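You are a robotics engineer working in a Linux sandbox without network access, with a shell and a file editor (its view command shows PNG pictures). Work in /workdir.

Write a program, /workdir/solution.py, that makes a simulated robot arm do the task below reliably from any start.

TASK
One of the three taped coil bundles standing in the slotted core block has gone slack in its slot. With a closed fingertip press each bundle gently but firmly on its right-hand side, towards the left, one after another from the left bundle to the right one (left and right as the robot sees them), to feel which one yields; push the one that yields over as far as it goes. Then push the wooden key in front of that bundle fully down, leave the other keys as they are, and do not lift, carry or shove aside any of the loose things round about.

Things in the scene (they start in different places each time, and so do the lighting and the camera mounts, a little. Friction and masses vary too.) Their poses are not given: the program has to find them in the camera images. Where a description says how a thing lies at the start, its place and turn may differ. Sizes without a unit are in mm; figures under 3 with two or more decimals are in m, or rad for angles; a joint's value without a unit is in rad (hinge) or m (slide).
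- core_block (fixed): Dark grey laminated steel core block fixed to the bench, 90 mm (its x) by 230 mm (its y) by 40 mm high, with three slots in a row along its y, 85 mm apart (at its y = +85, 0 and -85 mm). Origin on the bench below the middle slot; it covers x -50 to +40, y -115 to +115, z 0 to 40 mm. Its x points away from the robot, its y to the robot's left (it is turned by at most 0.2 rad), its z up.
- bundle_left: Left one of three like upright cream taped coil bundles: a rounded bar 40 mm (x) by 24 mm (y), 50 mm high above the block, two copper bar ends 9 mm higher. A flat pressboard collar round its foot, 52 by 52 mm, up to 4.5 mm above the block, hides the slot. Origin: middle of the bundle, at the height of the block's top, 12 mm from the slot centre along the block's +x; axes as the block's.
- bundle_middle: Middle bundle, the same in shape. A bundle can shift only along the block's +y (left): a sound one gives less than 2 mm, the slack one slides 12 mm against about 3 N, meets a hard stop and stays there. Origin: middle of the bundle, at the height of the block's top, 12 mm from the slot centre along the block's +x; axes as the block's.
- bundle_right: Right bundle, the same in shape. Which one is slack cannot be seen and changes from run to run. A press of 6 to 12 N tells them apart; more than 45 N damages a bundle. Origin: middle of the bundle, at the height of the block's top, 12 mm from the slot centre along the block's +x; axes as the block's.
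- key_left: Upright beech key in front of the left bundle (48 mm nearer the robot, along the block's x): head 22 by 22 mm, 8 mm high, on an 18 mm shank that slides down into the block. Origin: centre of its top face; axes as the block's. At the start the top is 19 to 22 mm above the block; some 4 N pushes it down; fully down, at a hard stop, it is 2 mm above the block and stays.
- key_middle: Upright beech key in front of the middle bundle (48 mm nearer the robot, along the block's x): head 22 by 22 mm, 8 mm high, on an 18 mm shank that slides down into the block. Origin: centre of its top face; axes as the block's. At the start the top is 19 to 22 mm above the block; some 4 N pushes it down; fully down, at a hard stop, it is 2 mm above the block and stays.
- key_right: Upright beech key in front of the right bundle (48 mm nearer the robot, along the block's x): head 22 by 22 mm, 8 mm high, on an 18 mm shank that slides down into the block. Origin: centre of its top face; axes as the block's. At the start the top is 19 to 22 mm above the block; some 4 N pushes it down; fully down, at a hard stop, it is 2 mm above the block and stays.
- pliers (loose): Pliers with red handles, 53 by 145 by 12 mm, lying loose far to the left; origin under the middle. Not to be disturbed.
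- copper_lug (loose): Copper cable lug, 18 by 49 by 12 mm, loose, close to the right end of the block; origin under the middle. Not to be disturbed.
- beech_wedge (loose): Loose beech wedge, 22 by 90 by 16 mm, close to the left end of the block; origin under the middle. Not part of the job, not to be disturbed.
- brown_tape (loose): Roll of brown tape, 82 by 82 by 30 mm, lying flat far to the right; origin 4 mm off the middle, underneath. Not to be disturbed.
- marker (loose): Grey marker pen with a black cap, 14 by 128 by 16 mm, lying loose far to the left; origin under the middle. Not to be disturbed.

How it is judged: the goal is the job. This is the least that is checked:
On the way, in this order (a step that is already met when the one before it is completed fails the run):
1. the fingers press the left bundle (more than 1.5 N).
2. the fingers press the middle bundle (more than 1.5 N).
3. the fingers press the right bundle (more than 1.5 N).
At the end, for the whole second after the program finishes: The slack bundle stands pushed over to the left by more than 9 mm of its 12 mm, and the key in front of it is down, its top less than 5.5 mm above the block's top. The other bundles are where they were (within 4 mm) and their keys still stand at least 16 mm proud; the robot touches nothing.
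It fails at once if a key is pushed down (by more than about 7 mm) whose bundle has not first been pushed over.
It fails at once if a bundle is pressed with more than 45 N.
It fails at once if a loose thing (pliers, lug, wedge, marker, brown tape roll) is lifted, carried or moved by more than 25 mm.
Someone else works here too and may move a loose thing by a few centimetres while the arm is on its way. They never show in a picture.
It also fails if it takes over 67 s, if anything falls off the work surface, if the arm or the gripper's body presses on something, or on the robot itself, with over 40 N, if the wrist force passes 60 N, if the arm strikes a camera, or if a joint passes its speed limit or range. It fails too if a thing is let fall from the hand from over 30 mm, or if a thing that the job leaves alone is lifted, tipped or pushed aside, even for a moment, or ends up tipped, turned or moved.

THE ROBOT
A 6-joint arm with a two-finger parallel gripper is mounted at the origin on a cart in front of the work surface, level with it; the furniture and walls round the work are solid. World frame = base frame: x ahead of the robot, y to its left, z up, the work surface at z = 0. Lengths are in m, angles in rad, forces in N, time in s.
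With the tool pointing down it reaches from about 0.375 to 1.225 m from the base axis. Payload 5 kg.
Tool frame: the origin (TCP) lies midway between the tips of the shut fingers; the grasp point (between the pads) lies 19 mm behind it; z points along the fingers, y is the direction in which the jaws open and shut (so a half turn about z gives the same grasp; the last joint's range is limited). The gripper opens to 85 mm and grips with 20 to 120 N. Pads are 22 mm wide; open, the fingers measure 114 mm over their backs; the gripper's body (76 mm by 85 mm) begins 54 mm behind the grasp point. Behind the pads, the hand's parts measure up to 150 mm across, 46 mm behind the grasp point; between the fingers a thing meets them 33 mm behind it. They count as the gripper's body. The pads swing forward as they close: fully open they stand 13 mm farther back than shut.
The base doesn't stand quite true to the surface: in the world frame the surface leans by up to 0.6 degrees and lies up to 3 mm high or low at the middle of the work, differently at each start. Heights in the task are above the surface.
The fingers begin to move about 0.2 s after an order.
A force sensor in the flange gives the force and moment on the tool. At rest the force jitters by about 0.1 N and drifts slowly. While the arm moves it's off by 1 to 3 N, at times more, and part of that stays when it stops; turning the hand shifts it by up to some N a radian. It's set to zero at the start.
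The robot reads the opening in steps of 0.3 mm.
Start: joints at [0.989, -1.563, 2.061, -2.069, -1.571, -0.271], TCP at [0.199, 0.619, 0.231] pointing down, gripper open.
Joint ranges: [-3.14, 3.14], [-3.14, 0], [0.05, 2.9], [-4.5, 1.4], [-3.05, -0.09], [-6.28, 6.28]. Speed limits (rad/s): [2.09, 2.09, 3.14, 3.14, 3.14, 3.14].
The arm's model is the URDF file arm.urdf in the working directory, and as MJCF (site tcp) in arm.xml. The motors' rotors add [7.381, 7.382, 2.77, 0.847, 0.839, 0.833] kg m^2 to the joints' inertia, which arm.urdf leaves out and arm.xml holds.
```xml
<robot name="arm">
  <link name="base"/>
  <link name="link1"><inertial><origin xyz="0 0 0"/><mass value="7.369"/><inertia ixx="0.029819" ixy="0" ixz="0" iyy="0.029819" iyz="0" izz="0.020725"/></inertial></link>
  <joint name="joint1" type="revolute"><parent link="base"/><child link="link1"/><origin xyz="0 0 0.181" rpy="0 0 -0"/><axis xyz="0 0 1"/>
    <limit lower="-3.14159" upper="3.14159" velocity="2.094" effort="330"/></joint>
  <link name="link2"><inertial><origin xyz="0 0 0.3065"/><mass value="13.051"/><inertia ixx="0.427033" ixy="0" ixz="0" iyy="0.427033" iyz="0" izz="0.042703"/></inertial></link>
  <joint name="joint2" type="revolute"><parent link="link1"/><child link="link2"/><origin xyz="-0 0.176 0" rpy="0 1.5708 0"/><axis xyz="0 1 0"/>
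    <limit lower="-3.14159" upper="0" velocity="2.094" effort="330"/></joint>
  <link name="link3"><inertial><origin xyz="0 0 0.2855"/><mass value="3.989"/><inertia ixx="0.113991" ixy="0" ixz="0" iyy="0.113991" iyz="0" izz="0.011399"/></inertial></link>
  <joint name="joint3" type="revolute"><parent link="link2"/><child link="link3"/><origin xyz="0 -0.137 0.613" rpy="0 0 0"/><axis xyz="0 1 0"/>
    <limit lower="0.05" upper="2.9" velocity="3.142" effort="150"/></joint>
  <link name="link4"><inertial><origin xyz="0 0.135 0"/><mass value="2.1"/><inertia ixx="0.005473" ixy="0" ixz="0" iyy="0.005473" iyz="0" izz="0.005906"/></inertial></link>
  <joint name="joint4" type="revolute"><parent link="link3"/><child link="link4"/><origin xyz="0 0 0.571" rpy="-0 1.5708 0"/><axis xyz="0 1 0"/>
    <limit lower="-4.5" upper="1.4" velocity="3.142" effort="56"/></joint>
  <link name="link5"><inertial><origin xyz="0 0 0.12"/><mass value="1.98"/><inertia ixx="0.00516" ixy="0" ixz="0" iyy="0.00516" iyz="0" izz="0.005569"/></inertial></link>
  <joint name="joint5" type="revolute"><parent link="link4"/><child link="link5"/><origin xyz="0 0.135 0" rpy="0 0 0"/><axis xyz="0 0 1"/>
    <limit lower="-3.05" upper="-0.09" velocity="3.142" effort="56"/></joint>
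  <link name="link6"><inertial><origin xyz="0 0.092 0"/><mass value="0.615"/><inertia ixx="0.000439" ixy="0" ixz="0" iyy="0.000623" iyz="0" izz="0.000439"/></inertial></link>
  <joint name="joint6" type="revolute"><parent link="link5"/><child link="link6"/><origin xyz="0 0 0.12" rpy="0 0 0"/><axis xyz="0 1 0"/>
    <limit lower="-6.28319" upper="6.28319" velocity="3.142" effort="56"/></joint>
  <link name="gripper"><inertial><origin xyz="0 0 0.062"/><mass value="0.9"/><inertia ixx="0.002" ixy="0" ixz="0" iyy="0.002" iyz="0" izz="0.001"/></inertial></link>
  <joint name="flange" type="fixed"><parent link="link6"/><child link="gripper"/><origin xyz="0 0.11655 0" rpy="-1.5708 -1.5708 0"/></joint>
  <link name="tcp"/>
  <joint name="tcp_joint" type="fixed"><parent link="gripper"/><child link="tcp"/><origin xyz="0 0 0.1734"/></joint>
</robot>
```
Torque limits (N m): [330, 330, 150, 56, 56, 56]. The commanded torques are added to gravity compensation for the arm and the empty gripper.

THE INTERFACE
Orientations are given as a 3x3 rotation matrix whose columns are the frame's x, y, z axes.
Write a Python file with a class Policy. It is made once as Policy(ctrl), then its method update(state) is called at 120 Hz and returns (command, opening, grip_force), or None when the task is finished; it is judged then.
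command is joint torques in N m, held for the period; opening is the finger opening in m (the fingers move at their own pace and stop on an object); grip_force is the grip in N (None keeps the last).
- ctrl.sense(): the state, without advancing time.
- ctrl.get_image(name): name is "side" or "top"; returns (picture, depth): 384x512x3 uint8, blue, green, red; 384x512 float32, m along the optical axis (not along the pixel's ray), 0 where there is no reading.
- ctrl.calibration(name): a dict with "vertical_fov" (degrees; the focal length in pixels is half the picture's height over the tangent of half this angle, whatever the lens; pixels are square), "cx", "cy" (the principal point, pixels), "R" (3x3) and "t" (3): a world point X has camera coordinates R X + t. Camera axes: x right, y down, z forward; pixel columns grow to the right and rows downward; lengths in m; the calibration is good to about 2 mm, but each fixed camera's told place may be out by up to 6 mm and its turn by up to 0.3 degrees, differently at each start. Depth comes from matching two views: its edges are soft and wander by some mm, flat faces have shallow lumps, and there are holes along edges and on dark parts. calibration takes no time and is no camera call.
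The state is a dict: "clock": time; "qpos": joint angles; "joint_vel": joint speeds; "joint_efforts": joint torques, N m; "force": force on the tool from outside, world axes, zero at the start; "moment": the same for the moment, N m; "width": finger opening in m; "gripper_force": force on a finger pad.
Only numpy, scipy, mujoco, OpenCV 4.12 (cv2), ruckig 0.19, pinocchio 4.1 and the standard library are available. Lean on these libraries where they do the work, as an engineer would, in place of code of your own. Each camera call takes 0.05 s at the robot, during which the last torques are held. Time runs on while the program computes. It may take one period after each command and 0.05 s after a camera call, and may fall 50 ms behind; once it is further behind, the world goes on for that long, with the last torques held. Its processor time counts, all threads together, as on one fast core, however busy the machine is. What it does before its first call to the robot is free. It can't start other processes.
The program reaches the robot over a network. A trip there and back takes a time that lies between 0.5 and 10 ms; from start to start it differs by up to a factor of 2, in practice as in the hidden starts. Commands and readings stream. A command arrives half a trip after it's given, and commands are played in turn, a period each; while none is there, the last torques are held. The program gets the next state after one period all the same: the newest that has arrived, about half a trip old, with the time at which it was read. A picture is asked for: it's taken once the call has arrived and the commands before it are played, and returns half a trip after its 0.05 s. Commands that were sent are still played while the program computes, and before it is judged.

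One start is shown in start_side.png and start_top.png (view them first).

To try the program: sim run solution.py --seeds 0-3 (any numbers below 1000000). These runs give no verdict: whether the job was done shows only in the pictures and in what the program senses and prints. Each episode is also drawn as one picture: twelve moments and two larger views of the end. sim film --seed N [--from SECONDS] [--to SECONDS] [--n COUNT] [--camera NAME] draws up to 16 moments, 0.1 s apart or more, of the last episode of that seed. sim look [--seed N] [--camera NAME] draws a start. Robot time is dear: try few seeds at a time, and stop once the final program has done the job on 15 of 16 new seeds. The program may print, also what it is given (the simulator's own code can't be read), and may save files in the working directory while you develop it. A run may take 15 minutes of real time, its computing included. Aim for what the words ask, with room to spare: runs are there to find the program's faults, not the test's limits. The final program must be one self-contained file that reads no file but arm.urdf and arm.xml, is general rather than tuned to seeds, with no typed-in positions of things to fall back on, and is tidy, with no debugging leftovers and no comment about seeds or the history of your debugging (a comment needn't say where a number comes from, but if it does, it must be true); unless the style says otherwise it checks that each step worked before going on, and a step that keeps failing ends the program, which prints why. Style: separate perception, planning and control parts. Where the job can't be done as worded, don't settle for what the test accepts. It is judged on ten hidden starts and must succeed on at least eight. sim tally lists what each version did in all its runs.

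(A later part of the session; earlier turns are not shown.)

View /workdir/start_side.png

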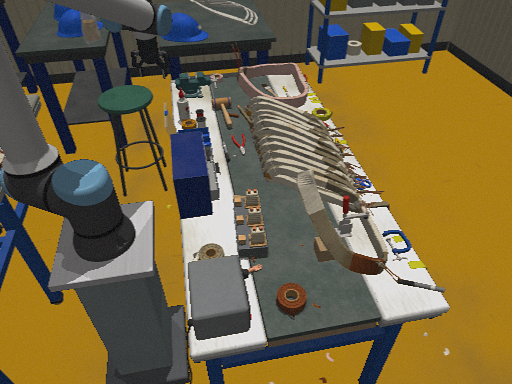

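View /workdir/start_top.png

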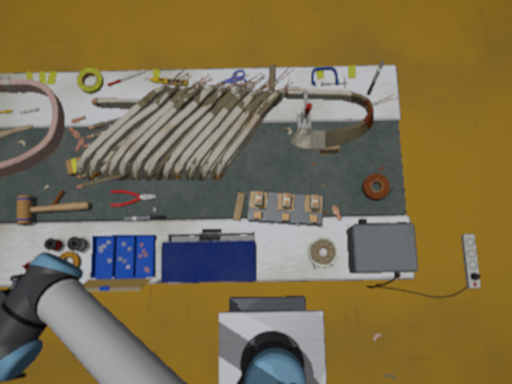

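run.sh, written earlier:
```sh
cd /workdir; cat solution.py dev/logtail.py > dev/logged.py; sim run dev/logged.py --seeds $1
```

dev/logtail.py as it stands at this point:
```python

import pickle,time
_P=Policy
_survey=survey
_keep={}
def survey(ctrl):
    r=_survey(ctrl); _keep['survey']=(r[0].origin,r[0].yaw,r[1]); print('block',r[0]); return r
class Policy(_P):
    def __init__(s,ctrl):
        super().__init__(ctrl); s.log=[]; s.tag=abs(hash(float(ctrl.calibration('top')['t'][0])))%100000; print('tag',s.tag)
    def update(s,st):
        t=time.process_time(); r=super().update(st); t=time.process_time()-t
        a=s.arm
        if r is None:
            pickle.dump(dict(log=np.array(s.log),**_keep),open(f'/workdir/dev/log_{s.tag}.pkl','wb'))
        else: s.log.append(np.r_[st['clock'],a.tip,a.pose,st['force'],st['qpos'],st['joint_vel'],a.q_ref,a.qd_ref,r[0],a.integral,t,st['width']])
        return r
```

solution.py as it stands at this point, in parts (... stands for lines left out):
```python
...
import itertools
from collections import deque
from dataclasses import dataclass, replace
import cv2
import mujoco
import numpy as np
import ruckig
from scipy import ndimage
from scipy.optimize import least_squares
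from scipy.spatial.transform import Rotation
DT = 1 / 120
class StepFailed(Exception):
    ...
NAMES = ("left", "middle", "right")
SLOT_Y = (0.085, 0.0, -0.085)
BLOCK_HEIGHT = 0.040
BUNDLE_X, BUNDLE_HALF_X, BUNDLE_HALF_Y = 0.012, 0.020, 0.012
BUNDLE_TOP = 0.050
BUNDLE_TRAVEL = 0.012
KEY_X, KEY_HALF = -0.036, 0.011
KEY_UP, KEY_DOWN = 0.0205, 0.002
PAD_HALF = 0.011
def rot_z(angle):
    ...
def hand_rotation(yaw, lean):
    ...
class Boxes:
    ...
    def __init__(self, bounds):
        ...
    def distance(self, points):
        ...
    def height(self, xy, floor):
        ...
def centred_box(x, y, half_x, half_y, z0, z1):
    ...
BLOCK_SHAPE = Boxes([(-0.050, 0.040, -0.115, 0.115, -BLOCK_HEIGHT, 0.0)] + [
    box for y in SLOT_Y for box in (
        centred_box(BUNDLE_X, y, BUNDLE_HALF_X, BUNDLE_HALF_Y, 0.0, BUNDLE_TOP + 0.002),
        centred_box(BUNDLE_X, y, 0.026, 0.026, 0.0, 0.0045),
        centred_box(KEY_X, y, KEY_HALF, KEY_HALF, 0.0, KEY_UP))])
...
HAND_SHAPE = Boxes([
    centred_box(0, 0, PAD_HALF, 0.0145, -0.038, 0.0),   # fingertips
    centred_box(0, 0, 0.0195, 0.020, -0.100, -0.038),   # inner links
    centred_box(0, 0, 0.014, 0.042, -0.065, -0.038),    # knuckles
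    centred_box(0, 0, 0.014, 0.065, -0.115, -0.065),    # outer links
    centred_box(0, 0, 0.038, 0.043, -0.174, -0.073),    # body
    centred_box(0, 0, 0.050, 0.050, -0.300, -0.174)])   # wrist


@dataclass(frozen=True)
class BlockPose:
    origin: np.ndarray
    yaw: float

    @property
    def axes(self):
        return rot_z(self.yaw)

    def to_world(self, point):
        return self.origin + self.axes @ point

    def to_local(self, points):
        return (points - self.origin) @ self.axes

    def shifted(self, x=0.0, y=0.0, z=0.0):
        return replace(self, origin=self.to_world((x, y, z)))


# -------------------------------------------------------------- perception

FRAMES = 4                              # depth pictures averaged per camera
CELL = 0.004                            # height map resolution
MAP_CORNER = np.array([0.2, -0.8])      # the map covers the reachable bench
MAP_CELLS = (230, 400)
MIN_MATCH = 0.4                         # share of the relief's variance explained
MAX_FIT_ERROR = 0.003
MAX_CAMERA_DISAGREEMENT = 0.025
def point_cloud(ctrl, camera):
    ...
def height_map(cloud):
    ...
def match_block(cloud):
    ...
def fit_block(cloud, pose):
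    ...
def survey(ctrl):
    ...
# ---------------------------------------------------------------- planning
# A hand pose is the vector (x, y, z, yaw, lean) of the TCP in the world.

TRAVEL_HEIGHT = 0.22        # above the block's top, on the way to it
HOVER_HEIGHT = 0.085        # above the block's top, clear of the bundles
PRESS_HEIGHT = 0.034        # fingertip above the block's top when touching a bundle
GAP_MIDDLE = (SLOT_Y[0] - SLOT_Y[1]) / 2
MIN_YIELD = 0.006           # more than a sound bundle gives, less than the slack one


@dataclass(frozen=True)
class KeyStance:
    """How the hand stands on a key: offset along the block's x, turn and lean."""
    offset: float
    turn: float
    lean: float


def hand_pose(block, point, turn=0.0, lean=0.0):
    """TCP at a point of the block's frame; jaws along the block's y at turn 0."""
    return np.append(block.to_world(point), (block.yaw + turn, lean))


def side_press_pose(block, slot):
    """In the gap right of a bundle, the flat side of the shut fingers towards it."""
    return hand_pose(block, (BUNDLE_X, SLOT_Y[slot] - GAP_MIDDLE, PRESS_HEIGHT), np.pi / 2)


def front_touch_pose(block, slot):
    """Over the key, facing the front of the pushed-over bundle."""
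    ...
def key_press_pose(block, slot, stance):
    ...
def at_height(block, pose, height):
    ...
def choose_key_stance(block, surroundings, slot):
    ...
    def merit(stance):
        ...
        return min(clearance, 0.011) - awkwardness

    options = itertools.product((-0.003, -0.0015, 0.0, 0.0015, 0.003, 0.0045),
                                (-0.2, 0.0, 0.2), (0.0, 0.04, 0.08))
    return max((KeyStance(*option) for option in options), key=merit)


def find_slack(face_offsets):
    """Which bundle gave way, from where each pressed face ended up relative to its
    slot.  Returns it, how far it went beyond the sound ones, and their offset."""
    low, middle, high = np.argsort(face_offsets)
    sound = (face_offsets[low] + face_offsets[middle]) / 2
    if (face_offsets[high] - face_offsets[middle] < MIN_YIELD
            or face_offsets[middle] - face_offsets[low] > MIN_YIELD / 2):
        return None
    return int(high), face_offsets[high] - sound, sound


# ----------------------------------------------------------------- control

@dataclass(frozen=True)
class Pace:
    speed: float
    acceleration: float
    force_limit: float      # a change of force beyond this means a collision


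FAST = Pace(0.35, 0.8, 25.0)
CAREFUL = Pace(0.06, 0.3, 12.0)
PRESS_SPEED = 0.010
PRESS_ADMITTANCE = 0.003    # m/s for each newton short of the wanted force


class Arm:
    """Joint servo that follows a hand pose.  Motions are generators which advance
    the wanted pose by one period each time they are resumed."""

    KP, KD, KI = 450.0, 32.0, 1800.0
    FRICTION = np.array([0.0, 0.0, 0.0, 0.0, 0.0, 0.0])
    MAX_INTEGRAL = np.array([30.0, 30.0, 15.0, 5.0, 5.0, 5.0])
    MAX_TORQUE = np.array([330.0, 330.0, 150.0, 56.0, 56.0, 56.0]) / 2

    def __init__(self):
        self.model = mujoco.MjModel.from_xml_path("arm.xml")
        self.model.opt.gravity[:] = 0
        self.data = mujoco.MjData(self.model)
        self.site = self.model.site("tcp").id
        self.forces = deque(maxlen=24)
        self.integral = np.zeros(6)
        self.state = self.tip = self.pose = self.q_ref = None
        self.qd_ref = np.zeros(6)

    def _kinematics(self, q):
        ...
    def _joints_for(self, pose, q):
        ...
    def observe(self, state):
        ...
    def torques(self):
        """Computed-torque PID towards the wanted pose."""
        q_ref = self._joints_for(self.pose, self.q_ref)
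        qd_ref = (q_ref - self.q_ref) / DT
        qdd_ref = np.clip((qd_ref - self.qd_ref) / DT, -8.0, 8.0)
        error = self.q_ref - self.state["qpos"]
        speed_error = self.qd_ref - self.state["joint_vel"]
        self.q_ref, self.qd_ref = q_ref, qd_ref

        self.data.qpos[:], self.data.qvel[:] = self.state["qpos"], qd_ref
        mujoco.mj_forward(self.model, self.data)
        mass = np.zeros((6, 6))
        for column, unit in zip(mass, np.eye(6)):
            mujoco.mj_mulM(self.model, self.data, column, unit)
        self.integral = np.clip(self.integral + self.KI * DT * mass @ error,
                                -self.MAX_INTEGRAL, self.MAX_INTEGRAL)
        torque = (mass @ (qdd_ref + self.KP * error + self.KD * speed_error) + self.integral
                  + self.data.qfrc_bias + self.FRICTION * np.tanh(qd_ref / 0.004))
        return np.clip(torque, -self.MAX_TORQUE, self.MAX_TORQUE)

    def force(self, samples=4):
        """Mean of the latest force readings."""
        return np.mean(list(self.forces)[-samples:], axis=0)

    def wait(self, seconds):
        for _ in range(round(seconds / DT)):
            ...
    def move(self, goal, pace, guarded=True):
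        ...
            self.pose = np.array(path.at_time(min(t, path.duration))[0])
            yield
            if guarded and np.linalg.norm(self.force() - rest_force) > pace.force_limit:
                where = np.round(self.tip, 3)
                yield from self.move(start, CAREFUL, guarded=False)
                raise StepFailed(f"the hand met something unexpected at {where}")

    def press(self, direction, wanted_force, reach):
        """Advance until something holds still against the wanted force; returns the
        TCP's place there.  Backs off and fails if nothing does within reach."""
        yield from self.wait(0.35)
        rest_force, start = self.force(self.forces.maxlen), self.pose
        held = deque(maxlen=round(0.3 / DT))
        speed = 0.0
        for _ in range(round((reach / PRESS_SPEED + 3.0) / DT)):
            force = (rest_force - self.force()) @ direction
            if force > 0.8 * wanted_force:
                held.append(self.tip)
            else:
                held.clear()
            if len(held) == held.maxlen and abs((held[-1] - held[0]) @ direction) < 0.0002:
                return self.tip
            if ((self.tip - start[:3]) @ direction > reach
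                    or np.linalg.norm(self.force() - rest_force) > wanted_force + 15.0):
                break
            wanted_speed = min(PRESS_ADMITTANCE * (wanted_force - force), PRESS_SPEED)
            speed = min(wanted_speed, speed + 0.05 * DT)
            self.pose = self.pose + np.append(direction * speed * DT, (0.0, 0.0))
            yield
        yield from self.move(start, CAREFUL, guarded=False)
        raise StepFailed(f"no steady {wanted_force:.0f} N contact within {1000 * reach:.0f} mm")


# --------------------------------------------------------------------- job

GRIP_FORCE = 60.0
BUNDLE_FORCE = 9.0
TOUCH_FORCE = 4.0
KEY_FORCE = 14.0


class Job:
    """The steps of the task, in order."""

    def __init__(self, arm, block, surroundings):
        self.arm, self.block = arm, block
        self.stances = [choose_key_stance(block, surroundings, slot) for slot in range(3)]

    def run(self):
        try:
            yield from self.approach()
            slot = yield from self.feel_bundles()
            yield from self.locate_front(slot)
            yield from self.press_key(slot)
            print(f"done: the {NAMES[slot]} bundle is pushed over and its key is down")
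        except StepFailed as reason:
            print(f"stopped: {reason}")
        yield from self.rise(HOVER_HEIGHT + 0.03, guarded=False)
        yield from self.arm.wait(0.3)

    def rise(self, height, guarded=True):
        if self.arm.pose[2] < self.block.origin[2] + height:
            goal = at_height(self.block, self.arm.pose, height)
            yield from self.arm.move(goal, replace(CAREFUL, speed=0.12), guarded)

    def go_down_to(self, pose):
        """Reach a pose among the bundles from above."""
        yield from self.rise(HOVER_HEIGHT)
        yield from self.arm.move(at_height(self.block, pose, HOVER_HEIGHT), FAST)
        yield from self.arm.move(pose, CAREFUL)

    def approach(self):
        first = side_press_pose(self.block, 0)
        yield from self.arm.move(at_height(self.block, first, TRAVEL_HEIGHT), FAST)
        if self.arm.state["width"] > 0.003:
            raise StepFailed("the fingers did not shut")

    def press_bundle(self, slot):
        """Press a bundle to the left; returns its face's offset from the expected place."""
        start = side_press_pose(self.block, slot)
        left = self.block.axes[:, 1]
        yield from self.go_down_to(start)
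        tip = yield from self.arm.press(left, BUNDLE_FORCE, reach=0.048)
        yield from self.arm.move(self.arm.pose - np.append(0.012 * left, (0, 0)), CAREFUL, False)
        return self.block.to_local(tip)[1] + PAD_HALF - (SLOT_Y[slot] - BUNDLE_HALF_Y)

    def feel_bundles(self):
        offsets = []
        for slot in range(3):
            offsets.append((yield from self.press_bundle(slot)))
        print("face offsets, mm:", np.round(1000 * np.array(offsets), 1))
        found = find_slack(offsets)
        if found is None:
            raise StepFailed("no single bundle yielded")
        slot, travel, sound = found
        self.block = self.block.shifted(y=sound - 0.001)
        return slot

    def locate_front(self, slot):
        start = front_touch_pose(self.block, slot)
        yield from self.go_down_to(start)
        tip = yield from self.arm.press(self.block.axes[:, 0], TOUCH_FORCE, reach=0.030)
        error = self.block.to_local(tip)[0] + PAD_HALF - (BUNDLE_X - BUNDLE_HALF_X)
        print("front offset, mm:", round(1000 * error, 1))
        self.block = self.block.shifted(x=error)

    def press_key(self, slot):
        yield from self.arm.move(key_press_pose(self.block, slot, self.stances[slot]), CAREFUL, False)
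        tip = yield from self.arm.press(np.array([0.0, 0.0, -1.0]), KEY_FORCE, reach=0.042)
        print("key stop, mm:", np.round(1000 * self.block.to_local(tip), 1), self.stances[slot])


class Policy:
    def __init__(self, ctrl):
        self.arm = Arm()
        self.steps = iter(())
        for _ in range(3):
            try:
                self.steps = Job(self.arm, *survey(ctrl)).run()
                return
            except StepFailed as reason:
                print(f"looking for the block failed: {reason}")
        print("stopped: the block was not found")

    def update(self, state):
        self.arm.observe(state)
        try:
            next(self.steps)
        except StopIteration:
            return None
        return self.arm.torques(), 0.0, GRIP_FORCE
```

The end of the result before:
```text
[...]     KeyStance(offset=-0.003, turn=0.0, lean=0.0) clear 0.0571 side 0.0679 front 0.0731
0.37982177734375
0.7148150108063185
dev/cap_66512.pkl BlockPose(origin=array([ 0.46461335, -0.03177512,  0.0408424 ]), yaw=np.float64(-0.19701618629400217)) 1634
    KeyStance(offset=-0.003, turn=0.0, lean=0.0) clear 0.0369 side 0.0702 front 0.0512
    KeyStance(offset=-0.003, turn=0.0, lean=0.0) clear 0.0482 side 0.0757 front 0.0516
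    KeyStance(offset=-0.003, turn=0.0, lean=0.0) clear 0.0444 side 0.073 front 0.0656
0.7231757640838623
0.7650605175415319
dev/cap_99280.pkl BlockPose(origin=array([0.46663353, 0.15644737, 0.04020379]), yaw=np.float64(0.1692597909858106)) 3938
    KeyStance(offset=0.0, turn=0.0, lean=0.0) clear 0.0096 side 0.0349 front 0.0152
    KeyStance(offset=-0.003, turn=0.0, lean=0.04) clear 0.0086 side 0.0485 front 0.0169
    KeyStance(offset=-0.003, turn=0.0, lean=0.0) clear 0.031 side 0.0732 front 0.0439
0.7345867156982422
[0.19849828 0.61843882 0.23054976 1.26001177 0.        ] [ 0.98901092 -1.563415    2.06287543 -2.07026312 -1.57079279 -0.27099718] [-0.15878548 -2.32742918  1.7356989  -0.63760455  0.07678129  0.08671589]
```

```bash
cd /workdir; bash dev/run.sh 0; cat > dev/plot.py <<'E'
import sys,pickle,numpy as np,cv2
def plot(t,series,h=230,w=1600):
    out=[]
    for name,Y in series:
        Y=np.atleast_2d(Y.T).T; im=np.full((h,w,3),255,np.uint8); lo,hi=Y.min(),Y.max()+1e-9
        fy=lambda y:(h-8-(y-lo)/(hi-lo)*(h-24))
        fx=lambda x:50+(x-t[0])/(t[-1]-t[0])*(w-55)
        for x in np.arange(np.ceil(t[0]),t[-1]): cv2.line(im,(int(fx(x)),0),(int(fx(x)),h),(230,230,230)); cv2.putText(im,'%d'%x,(int(fx(x)),h-2),0,.35,(0,0,0))
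        for y in np.linspace(lo,hi,7): cv2.line(im,(50,int(fy(y))),(w,int(fy(y))),(230,230,230)); cv2.putText(im,'%.1f'%y,(0,int(fy(y))),0,.38,(0,0,0))
        for k in range(Y.shape[1]): cv2.polylines(im,[np.c_[fx(t),fy(Y[:,k])].astype(np.int32)],False,[(0,0,220),(0,150,0),(220,0,0),(0,160,200),(180,0,180),(0,0,0)][k])
        cv2.putText(im,name,(60,12),0,.5,(0,0,0)); out.append(im)
    cv2.imwrite('/workdir/dev/a.png',np.vstack(out))
if __name__=='__main__':
    d=pickle.load(open(f'/workdir/dev/log_{sys.argv[1]}.pkl','rb'));L=d['log']
    if len(sys.argv)>2: L=L[(L[:,0]>float(sys.argv[2]))&(L[:,0]<float(sys.argv[3]))]
    o,a,_=d['survey'];c,s=np.cos(a),np.sin(a);R=np.array([[c,-s,0],[s,c,0],[0,0,1]])
    print('cpu',L[:,-2].mean(),L[:,-2].max(),'dt',np.diff(L[:,0]).max())
    plot(L[:,0],[('tip',np.clip((L[:,1:4]-o)@R*1e3,-140,140)),('err',(L[:,4:7]-L[:,1:4])@R*1e3),('F',L[:,9:12]@R),('tau',L[:,36:42]),('qd',np.clip(L[:,18:24]*1e3,-60,60))])
E
python3 dev/plot.py 66512
```

View /workdir/dev/a.png

```text
seed 0: ran (36.63 s, 0.3 s of it while the program computed)
  peaks (forces smoothed over 0.04 s; joint_speed as a share of its limit): {'wrist_N': 10.28, 'joint_speed': 0.44}
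  printed:
    block BlockPose(origin=array([ 0.46476415, -0.03168972,  0.04084323]), yaw=np.float64(-0.19845312393447845))
    tag 66512
    face offsets, mm: [-2.1 -2.1  9.1]
    stopped: no steady 4 N contact within 30 mm
seed 0 drawn, picture: /workdir/pics/film_7_0.png
1 run
cpu 0.0002302955776921192 0.00810680199999858 dt 0.00840000000000174
```

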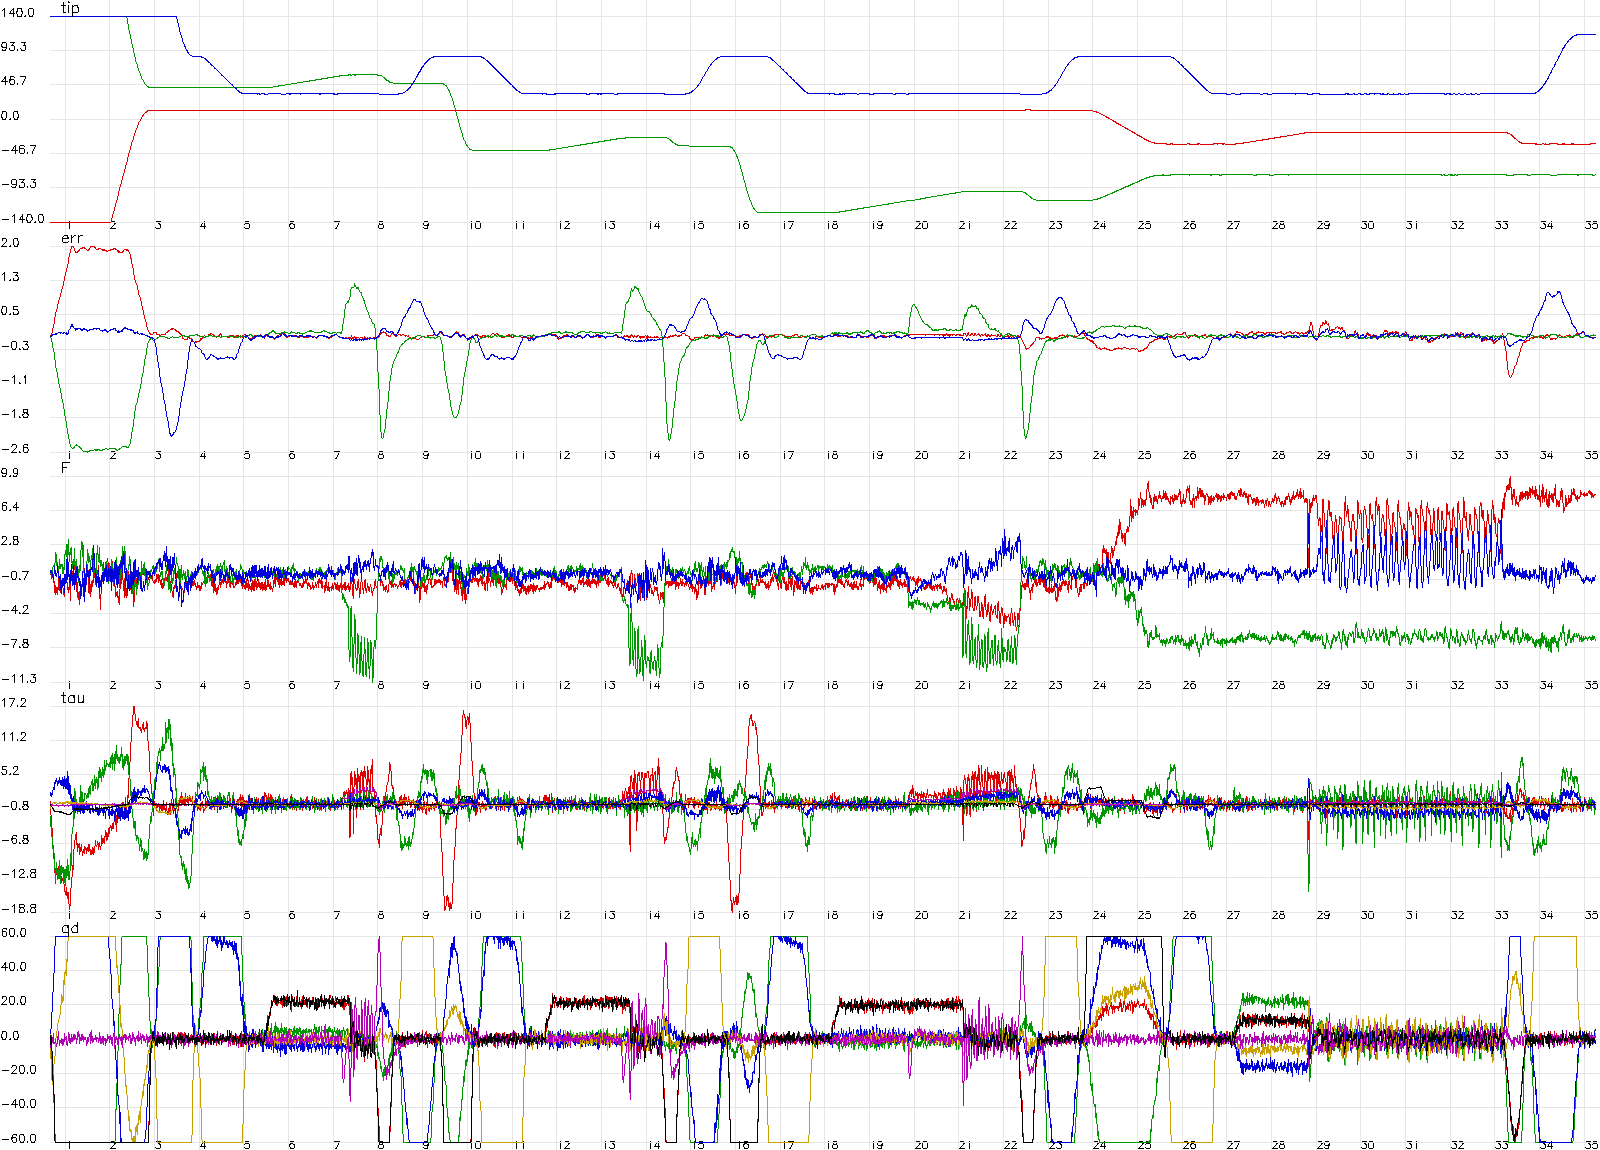

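```bash
cd /workdir; python3 - <<'E'
s=open('solution.py').read()
def rep(a,b):
    global s
    assert s.count(a)==1,a
    s=s.replace(a,b)
rep('''MIN_YIELD = 0.006           # more than a sound bundle gives, less than the slack one
''','''MIN_YIELD = 0.0095          # the slack bundle at its stop, beyond a sound one
MAX_SOUND_SPREAD = 0.003
''')
a=s.index('def find_slack');b=s.index('# ----------------------------------------------------------------- control')
s=s[:a]+'''def find_slack(face_offsets):
    """The bundle that went all the way over, and the sound ones' mean offset, from
    where each pressed face ended up relative to its slot."""
    low, middle, high = np.argsort(face_offsets)
    sound = (face_offsets[low] + face_offsets[middle]) / 2
    if (face_offsets[high] - sound < MIN_YIELD
            or face_offsets[middle] - face_offsets[low] > MAX_SOUND_SPREAD):
        raise StepFailed("no single bundle went over to its stop "
                         f"(faces at {np.round(1000 * np.array(face_offsets), 1)} mm)")
    return int(high), sound


'''+s[b:]
rep('''FAST = Pace(0.35, 0.8, 25.0)
CAREFUL = Pace(0.06, 0.3, 12.0)
PRESS_SPEED = 0.010
PRESS_ADMITTANCE = 0.003    # m/s for each newton short of the wanted force
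''','''@dataclass(frozen=True)
class Contact:
    """How a press ended."""
    tip: np.ndarray         # where the TCP came to rest
    travel: float           # how far it had gone against resistance


FAST = Pace(0.35, 0.8, 30.0)
CAREFUL = Pace(0.06, 0.3, 12.0)
PRESS_SPEED = 0.010
PRESS_ADMITTANCE = 0.001    # m/s for each newton short of the wanted force
PRESS_LAG = 0.12            # smooths the speed, which keeps stiff contacts stable
PRESS_TIMEOUT = 10.0
RESISTANCE = 1.5            # the least force told apart from the sensor's error
''')
rep('''    KP, KD, KI = 450.0, 32.0, 1800.0
    FRICTION = np.array([0.0, 0.0, 0.0, 0.0, 0.0, 0.0])
    MAX_INTEGRAL = np.array([30.0, 30.0, 15.0, 5.0, 5.0, 5.0])
''','''    KP, KD = 400.0, 32.0
''')
rep("        self.integral = np.zeros(6)\n","")
rep("Computed-torque PID","Computed-torque PD")
a=s.index('        self.data.qpos[:], self.data.qvel[:]');b=s.index('    def force(self')
s=s[:a]+'''        self.data.qpos[:], self.data.qvel[:] = self.state["qpos"], qd_ref
        self.data.qacc[:] = qdd_ref + self.KP * error + self.KD * speed_error
        mujoco.mj_inverse(self.model, self.data)
        return np.clip(self.data.qfrc_inverse, -self.MAX_TORQUE, self.MAX_TORQUE)

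'''+s[b:]
a=s.index('    def press(self');b=s.index('class Policy')
s=s[:a]+'''    def press(self, direction, wanted_force, reach):
        """Advance until something holds still against the wanted force, then ease
        off.  Goes back and fails if nothing does within reach."""
        yield from self.wait(0.35)
        rest_force, start = self.force(self.forces.maxlen), self.pose
        held = deque(maxlen=round(0.3 / DT))
        speed, last_free = 0.0, self.tip
        for _ in range(round(PRESS_TIMEOUT / DT)):
            load = rest_force - self.force(8)
            force = load @ direction
            if force < RESISTANCE:
                last_free = self.tip
            if force > 0.8 * wanted_force:
                held.append(self.tip)
            else:
                held.clear()
            if len(held) == held.maxlen and abs((held[-1] - held[0]) @ direction) < 0.0002:
                contact = Contact(self.tip, (self.tip - last_free) @ direction)
                clear = self.pose - np.append(0.010 * direction, (0.0, 0.0))
                yield from self.move(clear, CAREFUL, guarded=False)
                return contact
            if ((self.tip - start[:3]) @ direction > reach
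                    or np.linalg.norm(load) > wanted_force + 15.0):
                break
            wanted_speed = min(PRESS_ADMITTANCE * (wanted_force - force), PRESS_SPEED)
            speed += (wanted_speed - speed) * DT / PRESS_LAG
            self.pose = self.pose + np.append(direction * speed * DT, (0.0, 0.0))
            yield
        yield from self.move(start, CAREFUL, guarded=False)
        raise StepFailed(f"no steady {wanted_force:.0f} N contact within {1000 * reach:.0f} mm")


# --------------------------------------------------------------------- job

GRIP_FORCE = 60.0
# The force for each try at a step: the second is a little firmer.
BUNDLE_FORCES = (9.0, 11.0)
TOUCH_FORCES = (5.0, 6.0)
KEY_FORCES = (12.0, 18.0)
SOUND_GIVE = 0.001          # about what a sound bundle gives under a press
MIN_KEY_TRAVEL = 0.0155
MAX_CAMERA_ERROR = 0.015


class Job:
    """The steps of the task, in order."""

    def __init__(self, arm, block, surroundings):
        self.arm, self.block = arm, block
        self.stances = [choose_key_stance(block, surroundings, slot) for slot in range(3)]
        self.slack = None       # slot of the slack bundle, once felt
        self.key_top = -np.inf  # height at which its key was first met

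    def run(self):
        try:
            yield from self.approach()
            yield from self.attempt("pressing the bundles", self.feel_bundles, BUNDLE_FORCES)
            yield from self.attempt("feeling for the key's place", self.locate_key, TOUCH_FORCES)
            yield from self.attempt("pressing the key", self.press_key, KEY_FORCES)
            print(f"done: the {NAMES[self.slack]} bundle is pushed over and its key is down")
        except StepFailed as reason:
            print(f"stopped: {reason}")
        yield from self.rise(HOVER_HEIGHT + 0.03, guarded=False)
        yield from self.arm.wait(0.3)

    @staticmethod
    def attempt(name, step, forces):
        for force in forces:
            try:
                yield from step(force)
                return
            except StepFailed as reason:
                print(f"{name} with {force:.0f} N failed: {reason}")
        raise StepFailed(f"{name} keeps failing")

    def rise(self, height, guarded=True):
        if self.arm.pose[2] < self.block.origin[2] + height:
            goal = at_height(self.block, self.arm.pose, height)
            yield from self.arm.move(goal, replace(CAREFUL, speed=0.12), guarded)

    def go_down_to(self, pose):
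        """Reach a pose among the bundles from above."""
        yield from self.rise(HOVER_HEIGHT)
        yield from self.arm.move(at_height(self.block, pose, HOVER_HEIGHT), FAST)
        yield from self.arm.move(pose, CAREFUL)

    def approach(self):
        """Come over the block, high above the bench, while the fingers shut."""
        first = side_press_pose(self.block, 0)
        yield from self.arm.move(at_height(self.block, first, TRAVEL_HEIGHT), FAST)
        if self.arm.state["width"] > 0.003:
            raise StepFailed("the fingers did not shut")

    def feel_bundles(self, force):
        """Press each bundle to the left until it holds, which takes the slack one to
        its stop.  The sound ones' faces then give the block's true y."""
        offsets = []
        for slot, name in enumerate(NAMES):
            yield from self.go_down_to(side_press_pose(self.block, slot))
            contact = yield from self.arm.press(self.block.axes[:, 1], force, reach=0.048)
            face = self.block.to_local(contact.tip)[1] + PAD_HALF
            offsets.append(face - (SLOT_Y[slot] - BUNDLE_HALF_Y))
            if not -MAX_CAMERA_ERROR < offsets[-1] < BUNDLE_TRAVEL + MAX_CAMERA_ERROR:
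                raise StepFailed(f"the {name} bundle is not where it was seen")
        self.slack, sound = find_slack(offsets)
        print(f"the {NAMES[self.slack]} bundle yielded, "
              f"{1000 * (offsets[self.slack] - sound):.1f} mm beyond the others")
        self.block = self.block.shifted(y=sound - SOUND_GIVE)

    def locate_key(self, force):
        """Touch the slack bundle's front for the block's true x: the hand has less
        room over the key than the cameras may be out by."""
        yield from self.go_down_to(front_touch_pose(self.block, self.slack))
        contact = yield from self.arm.press(self.block.axes[:, 0], force, reach=0.031)
        error = self.block.to_local(contact.tip)[0] + PAD_HALF - (BUNDLE_X - BUNDLE_HALF_X)
        if abs(error) > MAX_CAMERA_ERROR:
            raise StepFailed("the bundle's front is not where it was seen")
        self.block = self.block.shifted(x=error)

    def press_key(self, force):
        """Press the key until it holds, and check that it went its whole stroke."""
        start = key_press_pose(self.block, self.slack, self.stances[self.slack])
        yield from self.arm.move(start, CAREFUL)
        contact = yield from self.arm.press(np.array([0.0, 0.0, -1.0]), force, reach=0.041)
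        self.key_top = max(self.key_top, contact.tip[2] + contact.travel)
        stroke = self.key_top - contact.tip[2]
        if stroke < MIN_KEY_TRAVEL:
            raise StepFailed(f"the key went down only {1000 * stroke:.1f} mm")
        print(f"the key went down {1000 * stroke:.1f} mm to its stop")


'''+s[b:]
open('solution.py','w').write(s)
t=open('dev/logtail.py').read().replace("a.integral,","np.zeros(6),")
t+='''
_press=Arm.press
def press(s,d,f,reach):
    c=yield from _press(s,d,f,reach)
    o,a,_=_keep['survey']
    print('   contact t=%.1f'%s.state['clock'],np.round(1e3*(c.tip-o)@rot_z(a),1),'travel %.1f'%(1e3*c.travel))
    return c
Arm.press=press
'''
open('dev/logtail.py','w').write(t)
E
python3 - <<'E'
import sys;sys.path.insert(0,'/workdir')
import os;os.chdir('/workdir')
import solution as S,numpy as np,mujoco
a=S.Arm();a.data.qpos[:]=[1,-1.5,2,-2,-1.5,0];a.data.qacc[:]=[0,0,0,0,0,1];mujoco.mj_inverse(a.model,a.data);print(a.data.qfrc_inverse)
E
bash dev/run.sh 1; python3 dev/plot.py 99280; ls pics
```

View /workdir/dev/a.png

```text
[-1.61483965e-03  1.14769707e-04  1.14895350e-04  1.14846647e-04
 -1.47915606e-13  8.34623000e-01]
seed 1: ran (40.01 s, 0.28 s of it while the program computed)
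  peaks (forces smoothed over 0.04 s; joint_speed as a share of its limit): {'wrist_N': 20.08, 'joint_speed': 0.44}
  printed:
    block BlockPose(origin=array([0.46652181, 0.15648777, 0.04018274]), yaw=np.float64(0.16872797294456515))
    tag 99280
       contact t=8.2 [12.  60.3 34.1] travel 0.8
       contact t=16.6 [ 11.8 -13.5  34.1] travel 12.0
       contact t=23.2 [  12.  -109.7   34.2] travel 0.9
    the middle bundle yielded, 11.2 mm beyond the others
       contact t=31.6 [-19.5   9.3  33.8] travel 0.0
       contact t=37.0 [-39.5  -2.7   2.3] travel 19.2
    the key went down 19.2 mm to its stop
    done: the middle bundle is pushed over and its key is down
seed 1 drawn, picture: /workdir/pics/film_8_1.png
1 run
cpu 0.00014948801909989186 0.007687609000000428 dt 0.00840000000000174
film_7_0.png
film_8_1.png
look_1.png
```

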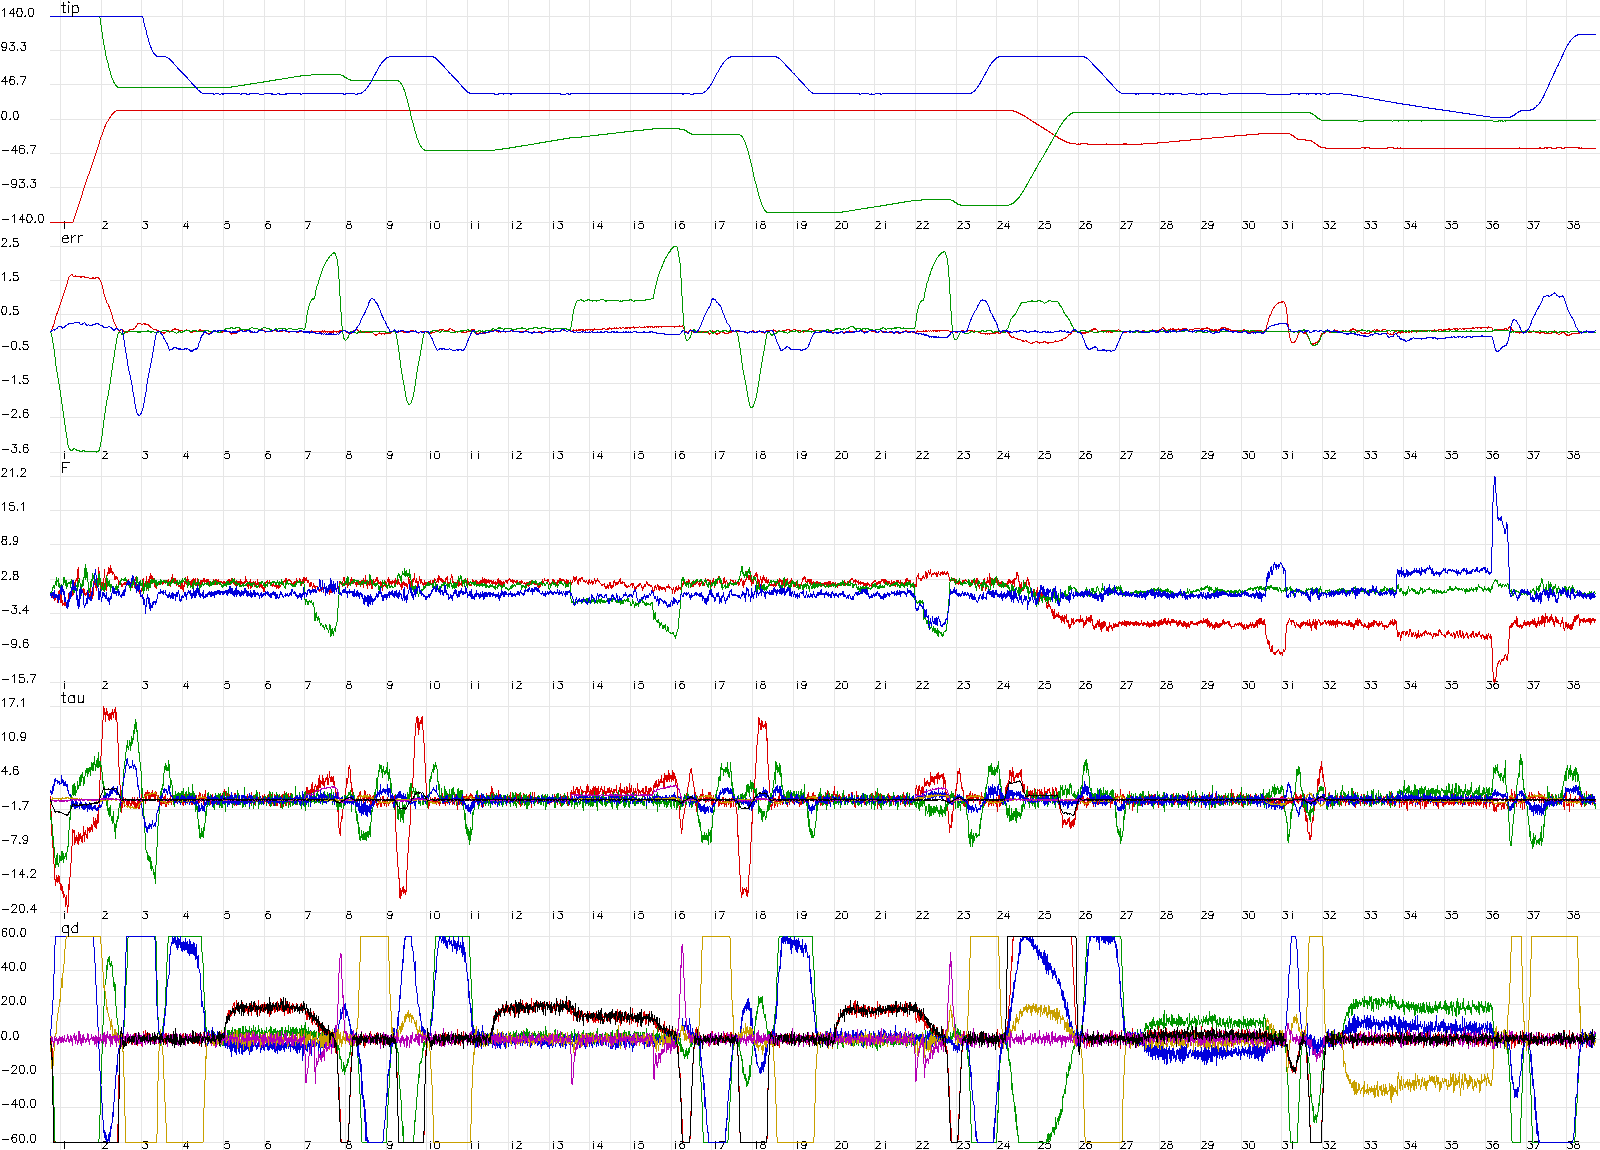

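View /workdir/pics/film_8_1.png

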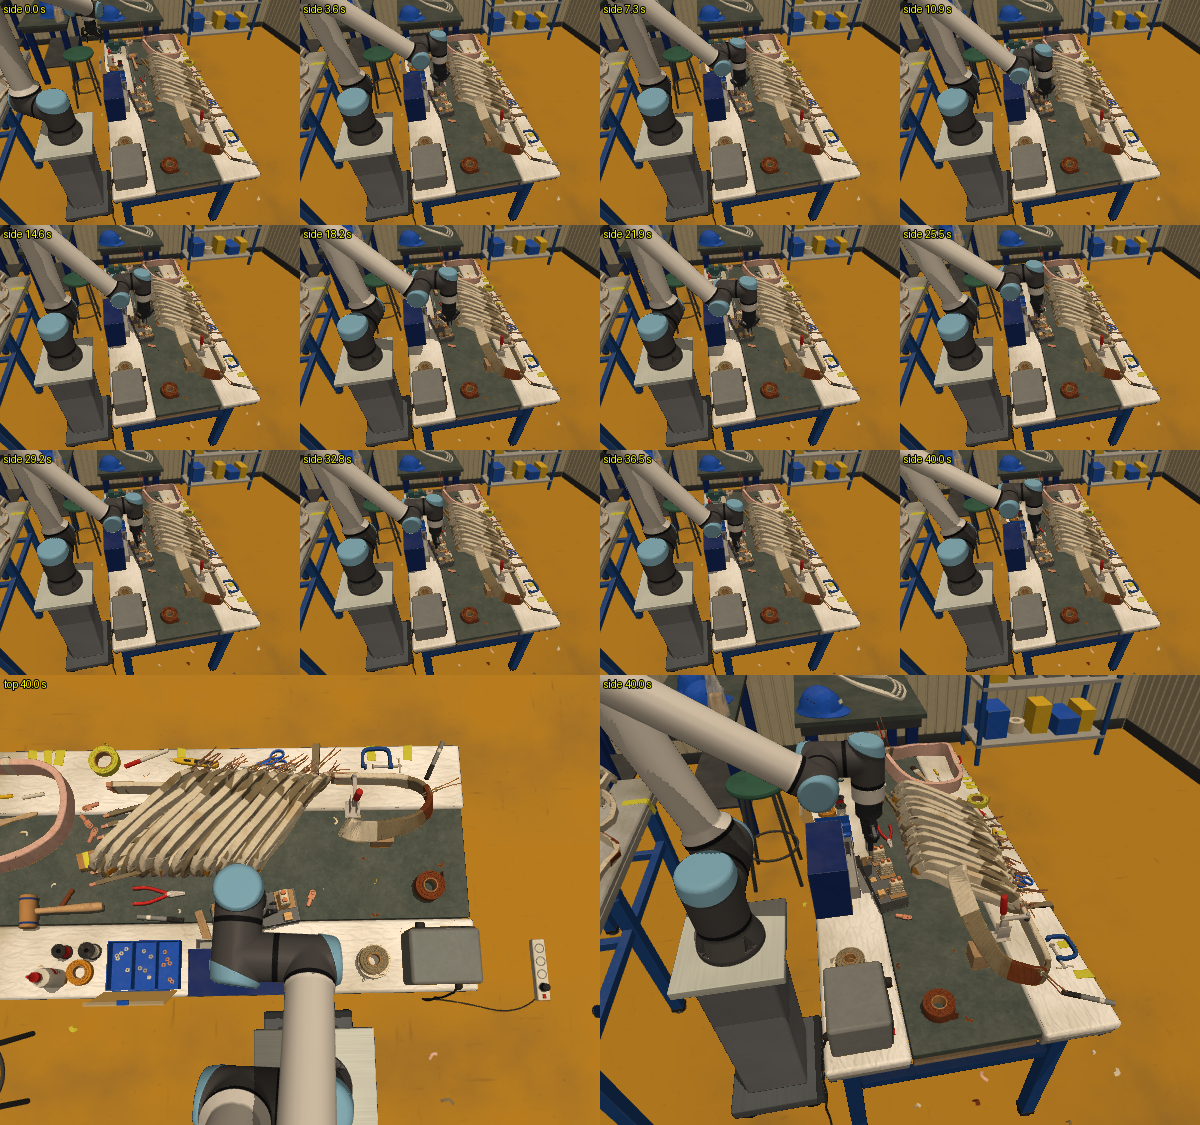

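```bash
cd /workdir; sed -i 's/KEY_FORCES = (12.0, 18.0)/KEY_FORCES = (10.0, 14.0)/' solution.py
python3 - <<'E'
t=open('dev/logtail.py').read()
t=t.replace("super().__init__(ctrl);","s.ctrl=ctrl; _keep['cal']=ctrl.calibration('side'); _keep['before']=ctrl.get_image('side')[0]; super().__init__(ctrl);")
t=t.replace("        if r is None:\n","        if r is None:\n            _keep['after']=s.ctrl.get_image('side')[0]\n")
open('dev/logtail.py','w').write(t)
E
cat > dev/ba.py <<'E'
import pickle,glob,numpy as np,cv2,os,sys
T=[]
for fn in sorted(glob.glob('dev/log_*.pkl'),key=os.path.getmtime)[-int(sys.argv[1]):]:
    d=pickle.load(open(fn,'rb'));c=d['cal'];p=c['R']@(d['survey'][0]+[0,0,.02])+c['t'];f=192/np.tan(np.radians(c['vertical_fov'])/2)
    u,v=int(p[0]/p[2]*f+c['cx']),int(p[1]/p[2]*f+c['cy'])
    im=np.hstack([cv2.resize(d[k][v-42:v+42,u-26:u+26],None,fx=7,fy=7,interpolation=2) for k in('before','after')])
    cv2.putText(im,fn[8:-4],(5,20),0,.7,(0,0,255),2);T.append(im)
cv2.imwrite('dev/b.png',np.vstack([np.hstack(T[i:i+2]) for i in range(0,len(T),2)]))
E
bash dev/run.sh 2-5; python3 dev/ba.py 4
```

View /workdir/dev/b.png

```text
seed 2: ran (40.3 s, 0.34 s of it while the program computed)
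  peaks (forces smoothed over 0.04 s; joint_speed as a share of its limit): {'wrist_N': 17.93, 'joint_speed': 0.49}
  printed:
    block BlockPose(origin=array([ 0.4783545 , -0.04565941,  0.04027011]), yaw=np.float64(-0.15809418832950906))
    tag 33840
       contact t=10.7 [12.  69.1 34.1] travel 12.0
       contact t=17.1 [ 11.9 -27.   34.1] travel 0.8
       contact t=23.3 [  11.9 -112.1   34.2] travel 0.9
    the left bundle yielded, 11.2 mm beyond the others
       contact t=31.2 [-21.9  91.9  33.7] travel -0.0
       contact t=37.2 [-41.8  80.1   0.9] travel 17.9
    the key went down 17.9 mm to its stop
    done: the left bundle is pushed over and its key is down
seed 3: ran (43.8 s, 0.37 s of it while the program computed)
  peaks (forces smoothed over 0.04 s; joint_speed as a share of its limit): {'wrist_N': 16.75, 'joint_speed': 0.49}
  printed:
    block BlockPose(origin=array([ 0.46418429, -0.0390186 ,  0.03829901]), yaw=np.float64(0.025435956843328507))
    tag 57040
       contact t=11.9 [11.9 78.1 34.1] travel 12.0
       contact t=19.2 [ 12.  -18.1  34.2] travel 0.8
       contact t=26.5 [  11.9 -103.1   34.2] travel 0.9
    the left bundle yielded, 11.2 mm beyond the others
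       contact t=34.1 [-23.1 100.9  33.8] travel 0.0
       contact t=40.7 [-42.8  89.    0.4] travel 18.1
    the key went down 18.1 mm to its stop
    done: the left bundle is pushed over and its key is down
seed 4: ran (44.63 s, 0.26 s of it while the program computed)
  peaks (forces smoothed over 0.04 s; joint_speed as a share of its limit): {'wrist_N': 16.84, 'joint_speed': 0.43}
  printed:
    block BlockPose(origin=array([ 0.46704791, -0.00769434,  0.04036962]), yaw=np.float64(-0.1379807490169983))
    tag 51328
       contact t=9.4 [11.9 65.6 34.1] travel 0.8
       contact t=16.7 [ 11.9 -19.4  34.1] travel 0.8
       contact t=26.1 [ 11.9 -93.2  34.2] travel 12.0
    the right bundle yielded, 11.2 mm beyond the others
       contact t=35.9 [-14.3 -70.4  33.8] travel 0.0
       contact t=41.6 [-34.3 -82.4   5.2] travel 17.1
    the key went down 17.1 mm to its stop
    done: the right bundle is pushed over and its key is down
seed 5: ran (41.82 s, 0.23 s of it while the program computed)
  peaks (forces smoothed over 0.04 s; joint_speed as a share of its limit): {'wrist_N': 18.41, 'joint_speed': 0.41}
  printed:
    block BlockPose(origin=array([0.46498255, 0.12323492, 0.03994484]), yaw=np.float64(-0.061463331322548206))
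    tag 53568
       contact t=8.7 [12.1 62.8 34. ] travel 0.9
       contact t=15.6 [ 12.  -22.2  34.1] travel 0.9
       contact t=24.4 [ 12.3 -96.   34.3] travel 12.1
    the right bundle yielded, 11.2 mm beyond the others
       contact t=32.5 [-20.1 -73.2  33.8] travel 0.0
       contact t=38.8 [-40.  -85.    1.1] travel 19.8
    the key went down 19.8 mm to its stop
    done: the right bundle is pushed over and its key is down
seed 2 drawn, picture: /workdir/pics/film_12_2.png
seed 3 drawn, picture: /workdir/pics/film_12_3.png
seed 4 drawn, picture: /workdir/pics/film_12_4.png
seed 5 drawn, picture: /workdir/pics/film_12_5.png
4 run
```

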